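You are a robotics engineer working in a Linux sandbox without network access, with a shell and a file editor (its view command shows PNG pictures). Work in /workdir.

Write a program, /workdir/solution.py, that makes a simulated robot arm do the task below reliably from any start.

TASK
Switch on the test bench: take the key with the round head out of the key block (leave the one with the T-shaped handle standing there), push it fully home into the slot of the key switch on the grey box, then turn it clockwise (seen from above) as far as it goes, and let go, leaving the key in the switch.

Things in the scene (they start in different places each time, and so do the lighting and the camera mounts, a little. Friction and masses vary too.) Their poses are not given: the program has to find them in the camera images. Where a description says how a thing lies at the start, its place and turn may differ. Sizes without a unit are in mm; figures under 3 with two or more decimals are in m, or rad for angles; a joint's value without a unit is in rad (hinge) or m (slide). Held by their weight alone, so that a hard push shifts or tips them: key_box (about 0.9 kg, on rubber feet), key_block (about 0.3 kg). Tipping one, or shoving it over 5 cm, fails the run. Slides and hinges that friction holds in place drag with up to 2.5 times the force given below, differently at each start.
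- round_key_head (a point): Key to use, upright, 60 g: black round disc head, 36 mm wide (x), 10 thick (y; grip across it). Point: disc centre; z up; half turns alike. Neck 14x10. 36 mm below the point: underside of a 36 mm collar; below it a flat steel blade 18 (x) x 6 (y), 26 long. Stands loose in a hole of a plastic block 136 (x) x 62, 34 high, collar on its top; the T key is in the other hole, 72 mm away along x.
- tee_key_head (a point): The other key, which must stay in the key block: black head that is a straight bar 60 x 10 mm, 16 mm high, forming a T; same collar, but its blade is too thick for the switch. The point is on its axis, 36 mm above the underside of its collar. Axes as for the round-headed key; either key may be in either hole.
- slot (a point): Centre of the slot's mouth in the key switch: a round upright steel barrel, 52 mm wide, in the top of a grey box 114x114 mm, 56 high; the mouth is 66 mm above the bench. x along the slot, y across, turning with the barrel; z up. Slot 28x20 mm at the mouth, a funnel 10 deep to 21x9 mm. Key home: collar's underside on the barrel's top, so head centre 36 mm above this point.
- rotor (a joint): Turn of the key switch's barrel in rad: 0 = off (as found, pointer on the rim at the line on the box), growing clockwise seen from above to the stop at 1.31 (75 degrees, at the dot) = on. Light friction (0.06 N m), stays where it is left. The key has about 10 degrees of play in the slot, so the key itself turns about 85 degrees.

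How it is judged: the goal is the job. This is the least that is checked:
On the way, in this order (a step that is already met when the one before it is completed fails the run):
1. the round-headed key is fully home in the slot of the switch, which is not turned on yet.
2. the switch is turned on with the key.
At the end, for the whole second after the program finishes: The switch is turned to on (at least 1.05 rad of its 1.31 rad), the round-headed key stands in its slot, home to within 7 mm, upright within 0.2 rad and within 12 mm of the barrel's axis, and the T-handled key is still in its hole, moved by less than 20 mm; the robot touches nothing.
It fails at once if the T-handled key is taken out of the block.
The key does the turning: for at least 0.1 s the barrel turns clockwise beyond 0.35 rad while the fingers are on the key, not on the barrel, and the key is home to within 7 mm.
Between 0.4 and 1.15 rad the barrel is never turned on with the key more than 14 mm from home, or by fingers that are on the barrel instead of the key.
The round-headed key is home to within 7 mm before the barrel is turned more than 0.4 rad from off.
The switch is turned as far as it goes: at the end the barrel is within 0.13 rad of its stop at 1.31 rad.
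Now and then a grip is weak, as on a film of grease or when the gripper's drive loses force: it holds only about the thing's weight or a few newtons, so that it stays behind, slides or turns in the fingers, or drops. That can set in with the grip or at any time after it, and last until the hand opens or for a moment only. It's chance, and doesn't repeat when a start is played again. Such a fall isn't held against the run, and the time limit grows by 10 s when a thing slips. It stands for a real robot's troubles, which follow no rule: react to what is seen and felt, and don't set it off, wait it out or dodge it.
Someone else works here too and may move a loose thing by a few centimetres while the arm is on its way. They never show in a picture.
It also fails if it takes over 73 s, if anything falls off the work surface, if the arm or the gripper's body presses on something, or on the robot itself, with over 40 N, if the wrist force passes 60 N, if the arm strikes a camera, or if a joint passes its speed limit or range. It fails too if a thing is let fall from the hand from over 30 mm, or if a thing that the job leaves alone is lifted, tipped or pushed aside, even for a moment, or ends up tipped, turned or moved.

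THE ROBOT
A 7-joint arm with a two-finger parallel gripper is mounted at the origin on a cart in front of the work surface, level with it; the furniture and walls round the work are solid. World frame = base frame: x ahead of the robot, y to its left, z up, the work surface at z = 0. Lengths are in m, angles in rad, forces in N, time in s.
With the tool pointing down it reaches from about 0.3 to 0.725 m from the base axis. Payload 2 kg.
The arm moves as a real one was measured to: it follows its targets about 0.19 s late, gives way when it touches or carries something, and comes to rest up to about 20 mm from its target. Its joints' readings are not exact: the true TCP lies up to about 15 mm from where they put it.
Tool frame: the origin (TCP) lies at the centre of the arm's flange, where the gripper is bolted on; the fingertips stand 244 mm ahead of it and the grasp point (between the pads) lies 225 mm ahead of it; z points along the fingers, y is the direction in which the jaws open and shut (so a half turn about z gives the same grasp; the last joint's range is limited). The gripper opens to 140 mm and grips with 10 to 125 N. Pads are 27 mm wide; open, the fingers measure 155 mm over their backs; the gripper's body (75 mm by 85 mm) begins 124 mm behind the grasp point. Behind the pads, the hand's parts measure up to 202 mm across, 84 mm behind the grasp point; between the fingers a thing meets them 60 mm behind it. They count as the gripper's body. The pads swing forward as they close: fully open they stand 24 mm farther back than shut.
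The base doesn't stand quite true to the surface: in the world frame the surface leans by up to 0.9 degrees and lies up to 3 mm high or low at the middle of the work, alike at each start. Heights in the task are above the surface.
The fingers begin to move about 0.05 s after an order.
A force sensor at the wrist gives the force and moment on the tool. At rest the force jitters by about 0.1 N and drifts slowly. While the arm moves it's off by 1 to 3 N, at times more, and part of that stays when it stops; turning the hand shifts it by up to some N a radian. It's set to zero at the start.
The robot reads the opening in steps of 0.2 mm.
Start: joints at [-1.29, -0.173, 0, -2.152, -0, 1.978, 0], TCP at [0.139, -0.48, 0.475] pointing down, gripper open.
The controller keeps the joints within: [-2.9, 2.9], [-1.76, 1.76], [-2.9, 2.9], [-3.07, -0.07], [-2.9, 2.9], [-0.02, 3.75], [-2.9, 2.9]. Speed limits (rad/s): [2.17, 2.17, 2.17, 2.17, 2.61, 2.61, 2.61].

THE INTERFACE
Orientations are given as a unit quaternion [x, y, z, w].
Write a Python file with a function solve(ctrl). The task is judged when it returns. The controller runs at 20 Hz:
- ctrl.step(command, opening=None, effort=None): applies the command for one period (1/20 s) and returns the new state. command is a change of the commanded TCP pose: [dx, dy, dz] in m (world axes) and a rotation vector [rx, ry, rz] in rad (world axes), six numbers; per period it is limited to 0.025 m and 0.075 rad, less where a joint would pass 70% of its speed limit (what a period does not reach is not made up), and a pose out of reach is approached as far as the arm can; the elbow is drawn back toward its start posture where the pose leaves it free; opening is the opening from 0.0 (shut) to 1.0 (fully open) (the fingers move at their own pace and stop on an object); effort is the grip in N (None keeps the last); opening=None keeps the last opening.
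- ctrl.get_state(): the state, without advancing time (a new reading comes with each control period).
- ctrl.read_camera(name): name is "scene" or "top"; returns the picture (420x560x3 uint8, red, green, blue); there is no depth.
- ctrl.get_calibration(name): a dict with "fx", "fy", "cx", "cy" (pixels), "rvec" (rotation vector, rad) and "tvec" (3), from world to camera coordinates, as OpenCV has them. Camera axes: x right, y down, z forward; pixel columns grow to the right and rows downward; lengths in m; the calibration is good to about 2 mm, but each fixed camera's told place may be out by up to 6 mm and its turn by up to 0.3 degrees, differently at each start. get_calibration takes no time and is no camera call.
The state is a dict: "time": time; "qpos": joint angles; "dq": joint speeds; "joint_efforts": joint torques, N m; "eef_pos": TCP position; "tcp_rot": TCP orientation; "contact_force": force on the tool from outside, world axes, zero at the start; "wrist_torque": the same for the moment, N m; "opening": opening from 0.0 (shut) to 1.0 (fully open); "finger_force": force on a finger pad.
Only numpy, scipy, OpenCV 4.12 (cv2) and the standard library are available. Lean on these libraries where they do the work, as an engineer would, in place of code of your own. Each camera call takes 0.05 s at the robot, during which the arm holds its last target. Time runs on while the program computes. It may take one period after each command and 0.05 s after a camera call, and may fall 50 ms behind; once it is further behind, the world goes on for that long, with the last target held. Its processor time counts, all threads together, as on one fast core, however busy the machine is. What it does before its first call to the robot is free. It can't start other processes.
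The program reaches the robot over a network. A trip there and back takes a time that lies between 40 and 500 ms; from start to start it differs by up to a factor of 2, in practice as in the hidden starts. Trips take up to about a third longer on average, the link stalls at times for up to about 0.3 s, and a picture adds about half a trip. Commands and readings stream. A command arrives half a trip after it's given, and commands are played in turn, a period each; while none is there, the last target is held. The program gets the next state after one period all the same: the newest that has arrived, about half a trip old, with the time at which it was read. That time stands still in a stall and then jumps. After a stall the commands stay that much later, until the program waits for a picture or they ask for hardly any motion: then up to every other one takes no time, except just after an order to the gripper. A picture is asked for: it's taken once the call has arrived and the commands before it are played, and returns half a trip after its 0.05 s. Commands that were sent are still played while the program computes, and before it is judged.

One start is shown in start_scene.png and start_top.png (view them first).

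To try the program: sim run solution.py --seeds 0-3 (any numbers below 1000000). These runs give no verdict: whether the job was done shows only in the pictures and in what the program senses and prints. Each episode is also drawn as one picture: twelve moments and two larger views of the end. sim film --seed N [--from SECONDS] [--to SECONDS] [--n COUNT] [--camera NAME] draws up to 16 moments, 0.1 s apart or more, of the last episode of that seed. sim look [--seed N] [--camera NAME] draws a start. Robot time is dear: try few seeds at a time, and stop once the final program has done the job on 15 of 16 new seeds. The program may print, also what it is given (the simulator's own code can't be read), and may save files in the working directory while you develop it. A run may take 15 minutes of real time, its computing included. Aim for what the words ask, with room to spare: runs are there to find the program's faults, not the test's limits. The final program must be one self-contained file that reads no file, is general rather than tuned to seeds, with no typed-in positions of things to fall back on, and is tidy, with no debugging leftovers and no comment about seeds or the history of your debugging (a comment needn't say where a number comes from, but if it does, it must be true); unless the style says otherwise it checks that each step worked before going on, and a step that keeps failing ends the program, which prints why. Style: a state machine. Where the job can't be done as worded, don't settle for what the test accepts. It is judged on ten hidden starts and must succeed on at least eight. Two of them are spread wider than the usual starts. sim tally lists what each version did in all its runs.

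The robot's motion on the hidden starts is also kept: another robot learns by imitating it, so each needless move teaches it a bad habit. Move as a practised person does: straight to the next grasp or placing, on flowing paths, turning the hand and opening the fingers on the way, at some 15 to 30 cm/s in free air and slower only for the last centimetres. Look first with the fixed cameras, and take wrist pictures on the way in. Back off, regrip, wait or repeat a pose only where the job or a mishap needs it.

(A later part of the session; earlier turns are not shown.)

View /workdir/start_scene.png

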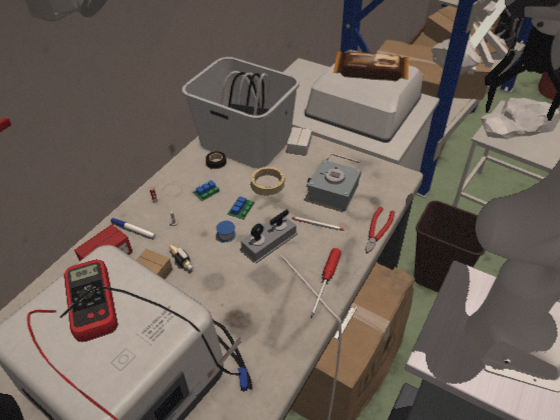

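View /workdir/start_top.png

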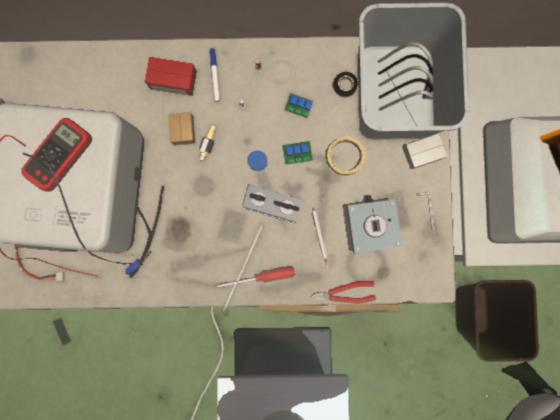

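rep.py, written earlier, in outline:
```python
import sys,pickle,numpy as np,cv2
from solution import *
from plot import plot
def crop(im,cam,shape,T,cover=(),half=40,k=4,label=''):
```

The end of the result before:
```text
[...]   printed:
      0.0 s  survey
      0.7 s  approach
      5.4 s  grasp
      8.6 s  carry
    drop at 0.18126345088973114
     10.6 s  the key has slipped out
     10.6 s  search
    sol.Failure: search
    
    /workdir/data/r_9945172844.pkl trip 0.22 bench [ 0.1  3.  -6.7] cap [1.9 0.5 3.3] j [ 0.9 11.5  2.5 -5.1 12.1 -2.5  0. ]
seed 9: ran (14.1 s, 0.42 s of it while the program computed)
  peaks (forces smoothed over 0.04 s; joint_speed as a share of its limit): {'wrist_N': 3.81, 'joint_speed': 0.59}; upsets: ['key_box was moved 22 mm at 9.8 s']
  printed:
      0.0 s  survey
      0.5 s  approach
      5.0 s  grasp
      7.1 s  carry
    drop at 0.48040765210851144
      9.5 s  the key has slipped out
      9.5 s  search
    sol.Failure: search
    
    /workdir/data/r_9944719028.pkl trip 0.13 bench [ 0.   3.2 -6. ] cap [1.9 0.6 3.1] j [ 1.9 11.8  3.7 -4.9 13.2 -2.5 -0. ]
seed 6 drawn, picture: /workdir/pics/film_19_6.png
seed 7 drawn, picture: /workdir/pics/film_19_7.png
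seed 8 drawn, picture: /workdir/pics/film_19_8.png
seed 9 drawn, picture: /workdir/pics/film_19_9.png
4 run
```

```bash
cd /workdir; cat > t10.py <<'E'
from rep import *
rows=[]
for fn in sys.argv[1:]:
    d=pickle.load(open(fn,'rb'));P=d['pics']
    a=P[-2]['image'][130:320,160:430];b=P[-1]['image'][140:330,170:440]
    rows.append(cv2.resize(np.hstack([a,b]),None,fx=2.6,fy=2.6,interpolation=cv2.INTER_CUBIC))
sheet(rows,1)
E
python3 t10.py data/r_9945732628.pkl data/r_9946009993.pkl data/r_9945172844.pkl data/r_9944719028.pkl; cp pics/a.png pics/b.png; python3 rep.py data/r_9945732628.pkl
```

View /workdir/pics/b.png

View /workdir/pics/p.png

```text
[(0.0, 'survey'), (0.0, 'approach'), (3.5500000000000003, 'grasp'), (6.6000000000000005, 'carry'), (9.200000000000001, 'the key has slipped out'), (9.200000000000001, 'search')]
```

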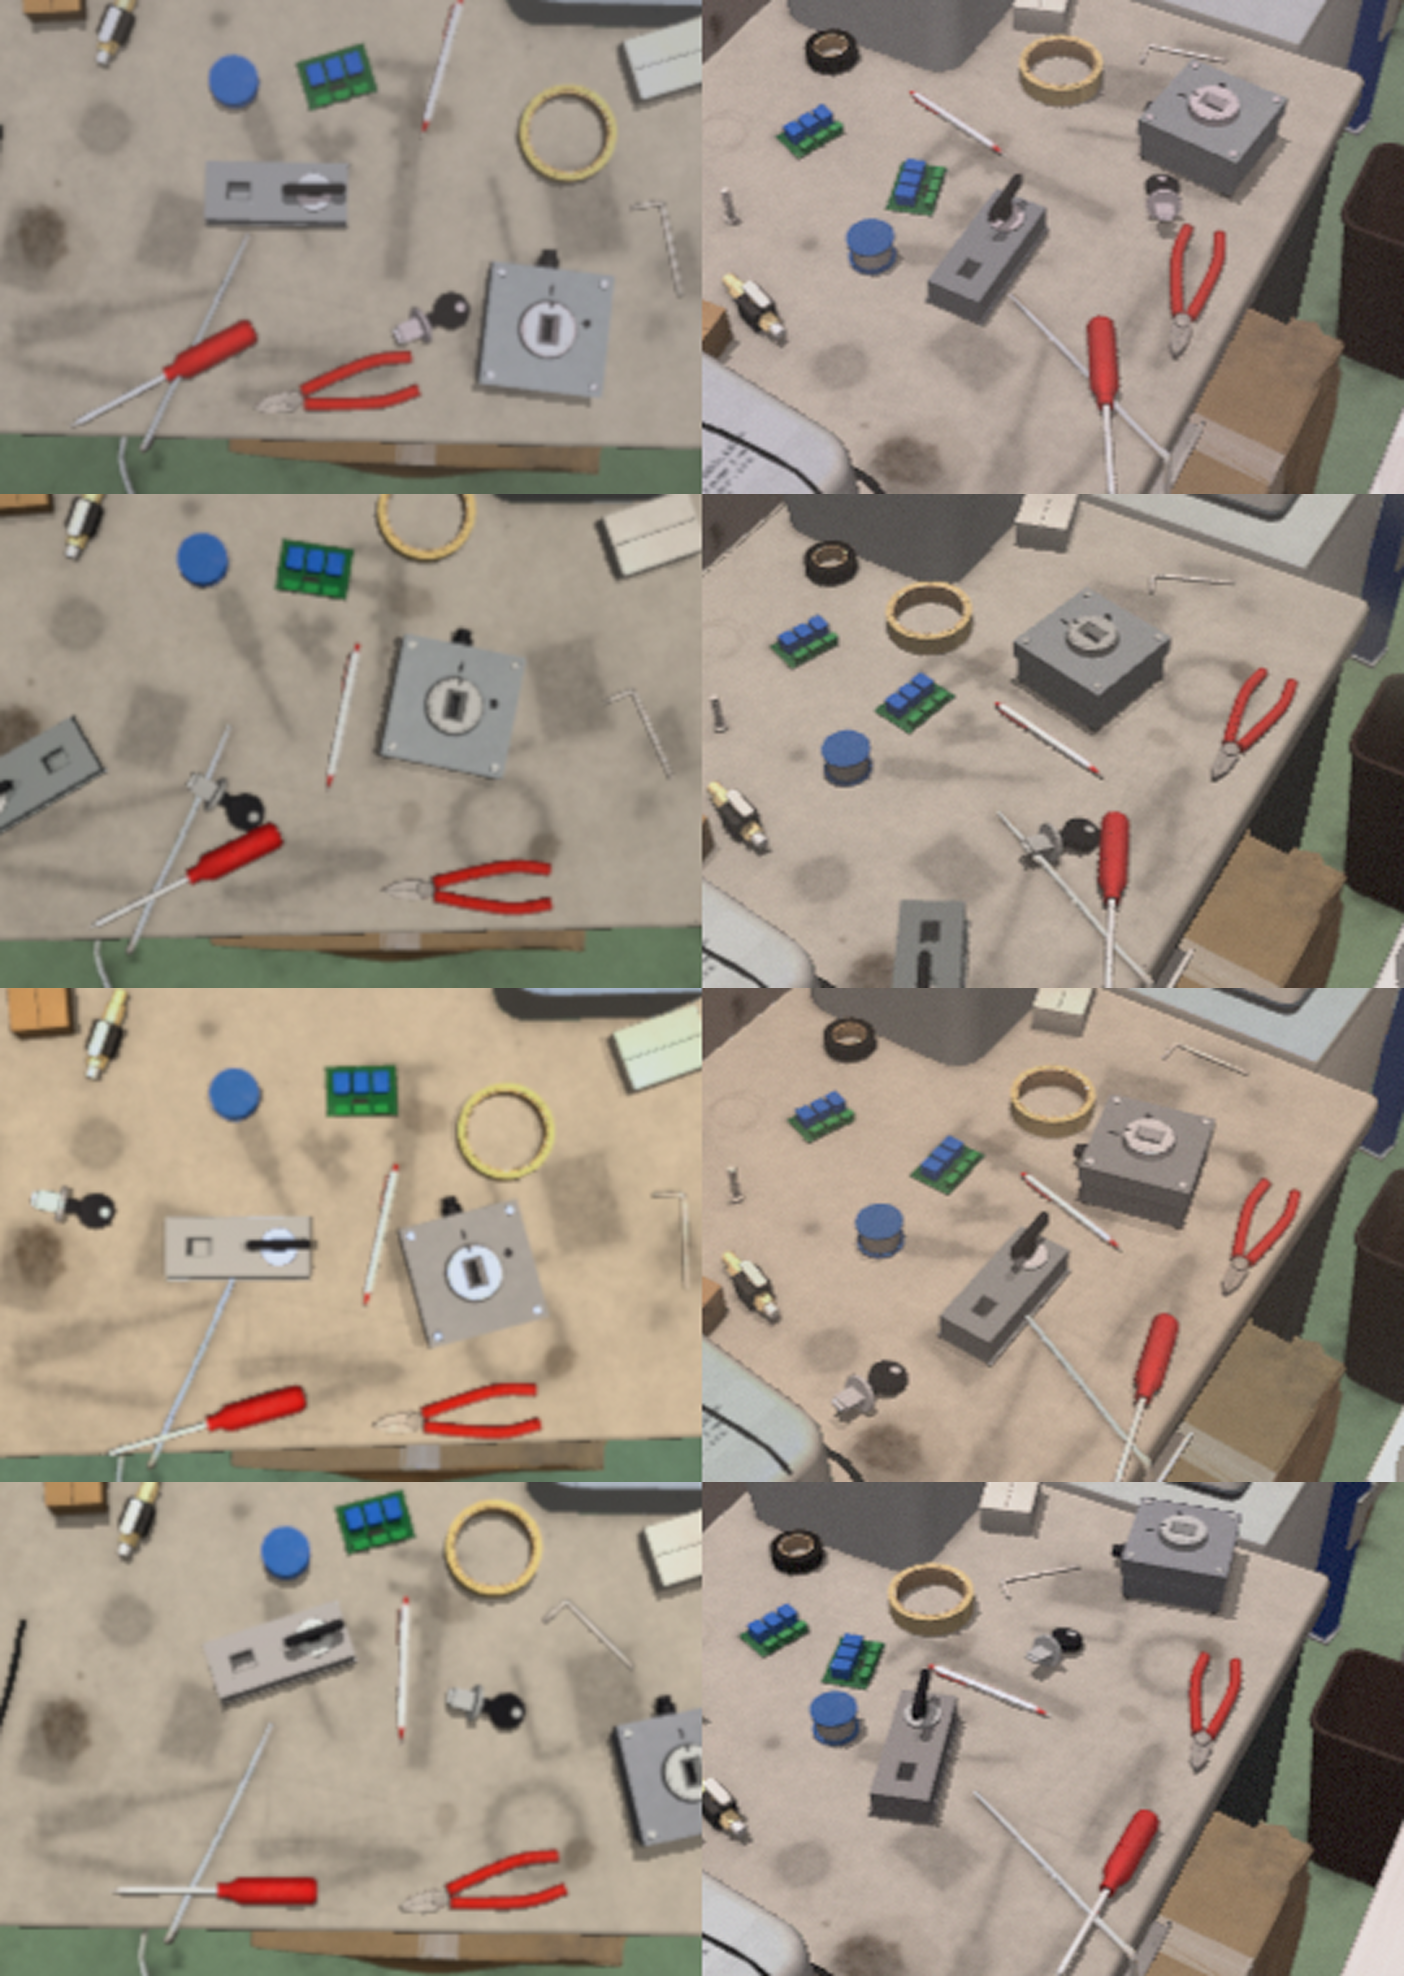

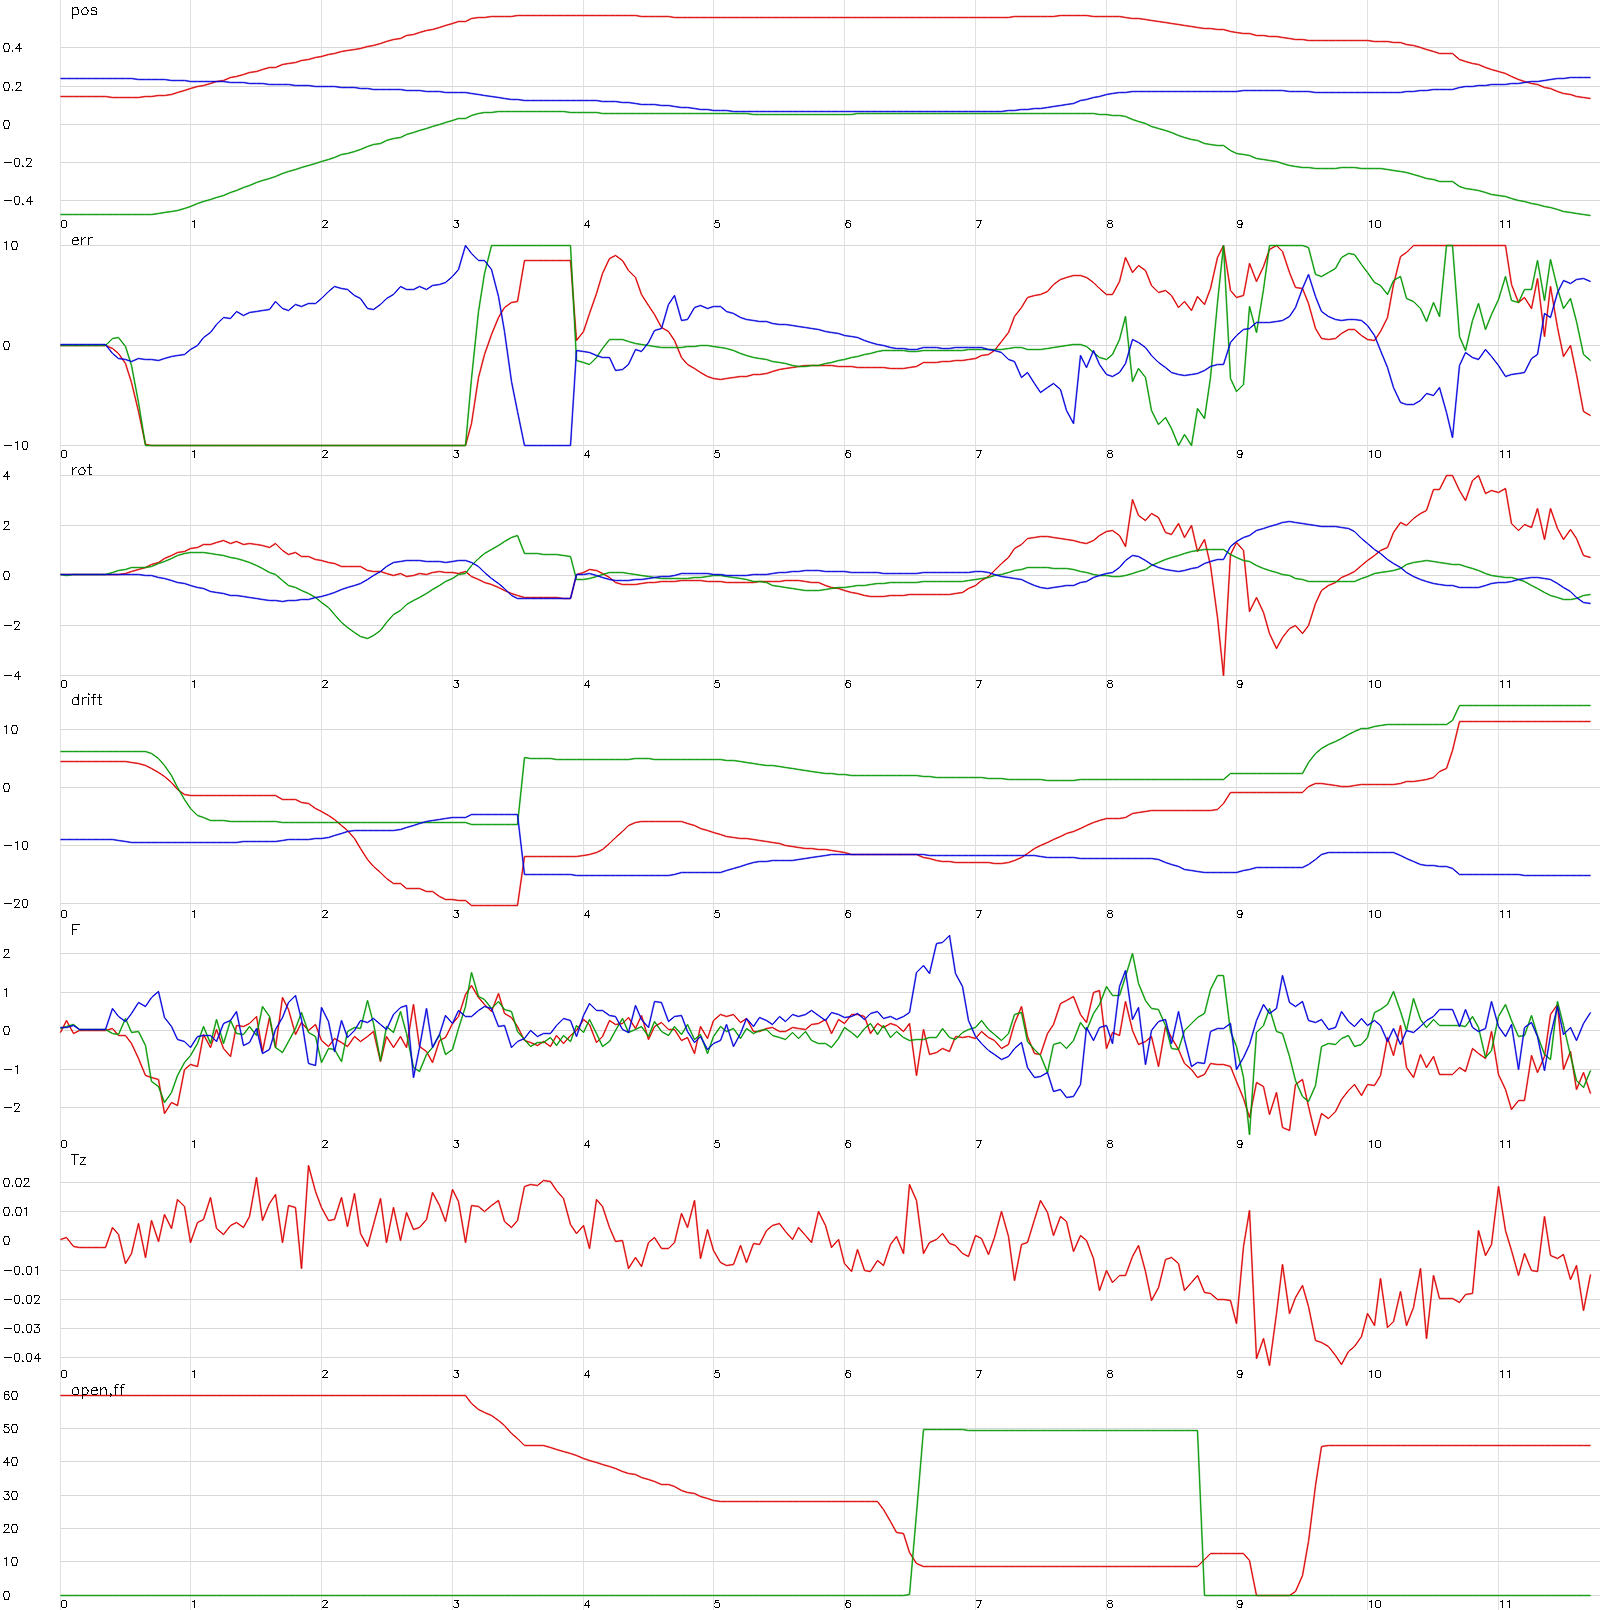

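```bash
cd /workdir; cat > t11.py <<'E'
from rep import *
import glob
np.set_printoptions(precision=1,suppress=True,linewidth=170,sign=' ')
for fn in (sys.argv[1:] or sorted(glob.glob('data/r_*'))):
    d=pickle.load(open(fn,'rb'));L=d['log'];at={}
    for i,t in d['ev']: at.setdefault(t,i)
    if 'carry' not in at: continue
    c=at['carry'];P=np.array([l['place'] for l in L]);Q=np.array([l['qpos'] for l in L]);r=P[c,:2]/np.linalg.norm(P[c,:2]);B=np.array([r,[-r[1],r[0]]])
    o=[]
    for h in(.005,.015,.026):
        k=c+np.argmax(P[c:,2]>P[c,2]+h);o.append(B@(P[k,:2]-P[c,:2])*1e3)
    g=at['grasp'];k=g+np.argmax(P[g:,2]<P[c,2]+.004);G=L[c]['goal']
    print(fn[-14:-4],'r %.2f'%np.linalg.norm(P[c,:2]),'lift',*o,'| arrive',B@(P[k,:2]-G[:2])*1e3,'close',B@(P[c,:2]-G[:2])*1e3,'wait',c-k,'dq246 down',np.round((Q[k]-Q[g+12])[[1,3,5]]*1e3), 'q3 %.2f'%Q[c,2])
E
python3 t11.py
```

```text
9132974961 r 0.63 lift [-0.9  0. ] [-1.1 -0.5] [-1.  -0.8] | arrive [-1.  -3.7] close [ 1.7 -0.9] wait 22 dq246 down [ 41. -46. 109.] q3 0.17
9305518737 r 0.59 lift [-0.9  1.3] [-0.3  1. ] [ 0.5  1. ] | arrive [-0.2  0. ] close [ 1.4 -2.7] wait 18 dq246 down [ 54. -49. 116.] q3 0.19
9314842504 r 0.63 lift [-0.6 -0.6] [-1.  -1.4] [-0.9 -1.7] | arrive [-1.3 -0.6] close [ 1.4 -0.1] wait 21 dq246 down [ 38. -38. 101.] q3 0.17
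9320915823 r 0.51 lift [ 0.2 -3. ] [ 0.9 -3.8] [ 0.9 -4.3] | arrive [ 0.6  0.5] close [ 1.4 -0.2] wait 15 dq246 down [121. -27. 130.] q3 0.34
9331325312 r 0.47 lift [-1.  -0.7] [-1.  -1.5] [-0.7 -2.4] | arrive [ 2.1  1.1] close [ 1.1  0.1] wait 34 dq246 down [126. -17. 126.] q3 0.24
9663818274 r 0.63 lift [-0.1 -0.8] [ 0.4 -1.3] [ 0.7 -1.6] | arrive [-2.8 -1.1] close [ 0.8 -0.1] wait 20 dq246 down [ 21. -60. 107.] q3 0.18
9674937122 r 0.59 lift [-1.6  0.8] [-1.4  0.6] [-1.   1.1] | arrive [ 0.6  1.3] close [ 2.3 -3.1] wait 16 dq246 down [ 50. -32.  88.] q3 0.22
9675997740 r 0.50 lift [-0.4 -2.1] [ 0.9 -2.6] [ 1.2 -3.2] | arrive [ 0.3  0.4] close [ 1. -0.] wait 13 dq246 down [109. -41. 142.] q3 0.28
9679820173 r 0.51 lift [-0.7 -3.9] [-0.9 -4.4] [-1.2 -4.5] | arrive [ 2.1  1.3] close [ 2.2  0. ] wait 14 dq246 down [103. -19. 110.] q3 0.37
9718782234 r 0.56 lift [ 0.2  0.9] [ 1.2  0.7] [ 1.7  1.1] | arrive [-1.7  0.4] close [ 0.6 -3.6] wait 18 dq246 down [ 26. -60. 100.] q3 0.30
9944719028 r 0.59 lift [-1.4 -0.1] [-1.  -0.2] [-0.8  0.4] | arrive [ 0.6  0.3] close [ 2.  -2.8] wait 14 dq246 down [ 73. -36. 112.] q3 0.21
9945172844 r 0.52 lift [ 2.9  1.2] [ 6.3  0.5] [ 7.4  1.4] | arrive [-3.3 -0.5] close [-1.5 -3.2] wait 27 dq246 down [  39. -107.  158.] q3 0.20
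9945732628 r 0.56 lift [ 3.  -0.1] [ 6.7 -0.5] [ 7.8 -0.5] | arrive [-3.3 -0.3] close [-1.8 -0.4] wait 29 dq246 down [  30. -104.  148.] q3 0.16
9946009993 r 0.54 lift [-1.3 -1.7] [-1.1 -1.7] [-0.8 -1.6] | arrive [ 0.5  0.2] close [ 1.8 -1.6] wait 14 dq246 down [ 90. -33. 117.] q3 0.28
```

```bash
cd /workdir; sim tally; cat > t12.py <<'E'
from rep import *
import glob
np.set_printoptions(precision=1,suppress=True,linewidth=170,sign=' ')
for fn in (sys.argv[1:] or sorted(glob.glob('data/r_*'))):
    d=pickle.load(open(fn,'rb'));P=d['pics']
    if len(P)<6: continue
    cam=Camera.told(d['cal']['top']);b=[p for p in P if p['name']=='top'][-1]
    a,b=Picture('top',P[0]['image'],cam,None),Picture('top',b['image'],cam,None)
    T=best_of((f['score'],f['T']) for f in d['fits'] if f['pic']==0 and len(f['shape'])==len(BLOCK))[1]
    sh=BLOCK_TOP+TEE;s,A=a.find_standing(sh,T,2);s2,B=b.find_standing(sh,T,4)
    print(fn,'%.2f %.2f'%(s,s2),twist(A,B)[[0,1,5]]*[1e3,1e3,57.3])
E
python3 t12.py
```

```text
version 1, grab.py: 4 runs, on seeds 0-3; peak wrist force 0 N, highest fall 0 mm, largest shift of a thing to be left alone 0 mm
version 2, ex1.py: 1 runs, on seeds 1; peak wrist force 1 N, highest fall 0 mm, largest shift of a thing to be left alone 0 mm
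version 3, dev.py: 14 runs, on seeds 0-9; peak wrist force 17 N, highest fall 86 mm, largest shift of a thing to be left alone 4 mm
The program as it stands hasn't run.
data/r_9132974961.pkl 0.71 0.71 [ 0.1  0.   0.1]
data/r_9305518737.pkl 0.69 0.70 [ 0.  -0.1  0. ]
data/r_9314842504.pkl 0.71 0.71 [ 0.1 -0.   0.1]
data/r_9320915823.pkl 0.66 0.66 [-0.1 -0.   0. ]
data/r_9674937122.pkl 0.69 0.70 [-0.  -0.1  0. ]
data/r_9675997740.pkl 0.74 0.73 [-0.1 -0.8  0.2]
data/r_9679820173.pkl 0.66 0.66 [ 0. -0. -0.]
data/r_9718782234.pkl 0.73 0.73 [ 0.1 -0.3 -0.2]
data/r_9944719028.pkl 0.58 0.58 [ 0.  -0.1  0. ]
data/r_9945172844.pkl 0.75 0.75 [-1.3 -3.1  0.3]
data/r_9945732628.pkl 0.67 0.68 [ 0.   0.   0.1]
data/r_9946009993.pkl 0.73 0.73 [-0.   0.1 -0. ]
```

```bash
cd /workdir; cat > t13.py <<'E'
from rep import *
from scipy.optimize import least_squares
np.set_printoptions(precision=3,suppress=True,linewidth=170)
d=pickle.load(open('data/ex1.pkl','rb'));L=d['log'][:460]
Q=np.array([l['qpos'] for l in L]);Ts=[]
for l in L:
    T=np.eye(4);T[:3,:3]=Rotation.from_quat(l['cR']).as_matrix();T[:3,3]=l['cp'];Ts.append(T)
def ik(k):
    q=Q[0].copy();o=[]
    for T in Ts:
        J=jacobian(q);P=np.linalg.pinv(J);q=q+(np.eye(7)-P@J)[:,2]*(-k*q[2])
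        for _ in range(2): q=q+np.linalg.pinv(jacobian(q))@twist(joint_frames(q)[-1],T)
        o.append(q)
    return np.array(o)
for k in(.03,.04,.05,.06,.07):
    o=ik(k);print(k,np.std(o[:-8]-Q[8:],0))
k=min((.04,.045,.05,.055,.06),key=lambda k:np.std(ik(k)[:-8,2]-Q[8:,2]));o=ik(k);print(k)
e=(o[:-8]-Q[8:]);tau=np.array([(Arm.JOINT_SPRING+jacobian(q).T@Arm.TOOL_SPRING@jacobian(q))@x for q,x in zip(Q[8:],e)]);t=np.arange(len(e))*.05
plot([('q3',t,np.c_[o[:-8,[0,2,4]],Q[8:,[0,2,4]]]),('e',t,np.clip(e[:,[0,2,4,6]],-.05,.05)),('tau',t,np.clip(tau[:,[0,2,4,6]],-2,2))],'pics/p.png',H=300)
E
python3 t13.py
```

View /workdir/pics/p.png

```text
0.03 [0.034 0.018 0.035 0.017 0.015 0.017 0.026]
0.04 [0.012 0.017 0.012 0.017 0.012 0.017 0.026]
0.05 [0.033 0.017 0.034 0.017 0.014 0.017 0.026]
0.06 [0.054 0.017 0.054 0.017 0.016 0.017 0.027]
0.07 [0.07  0.018 0.071 0.017 0.018 0.017 0.028]
0.04
```

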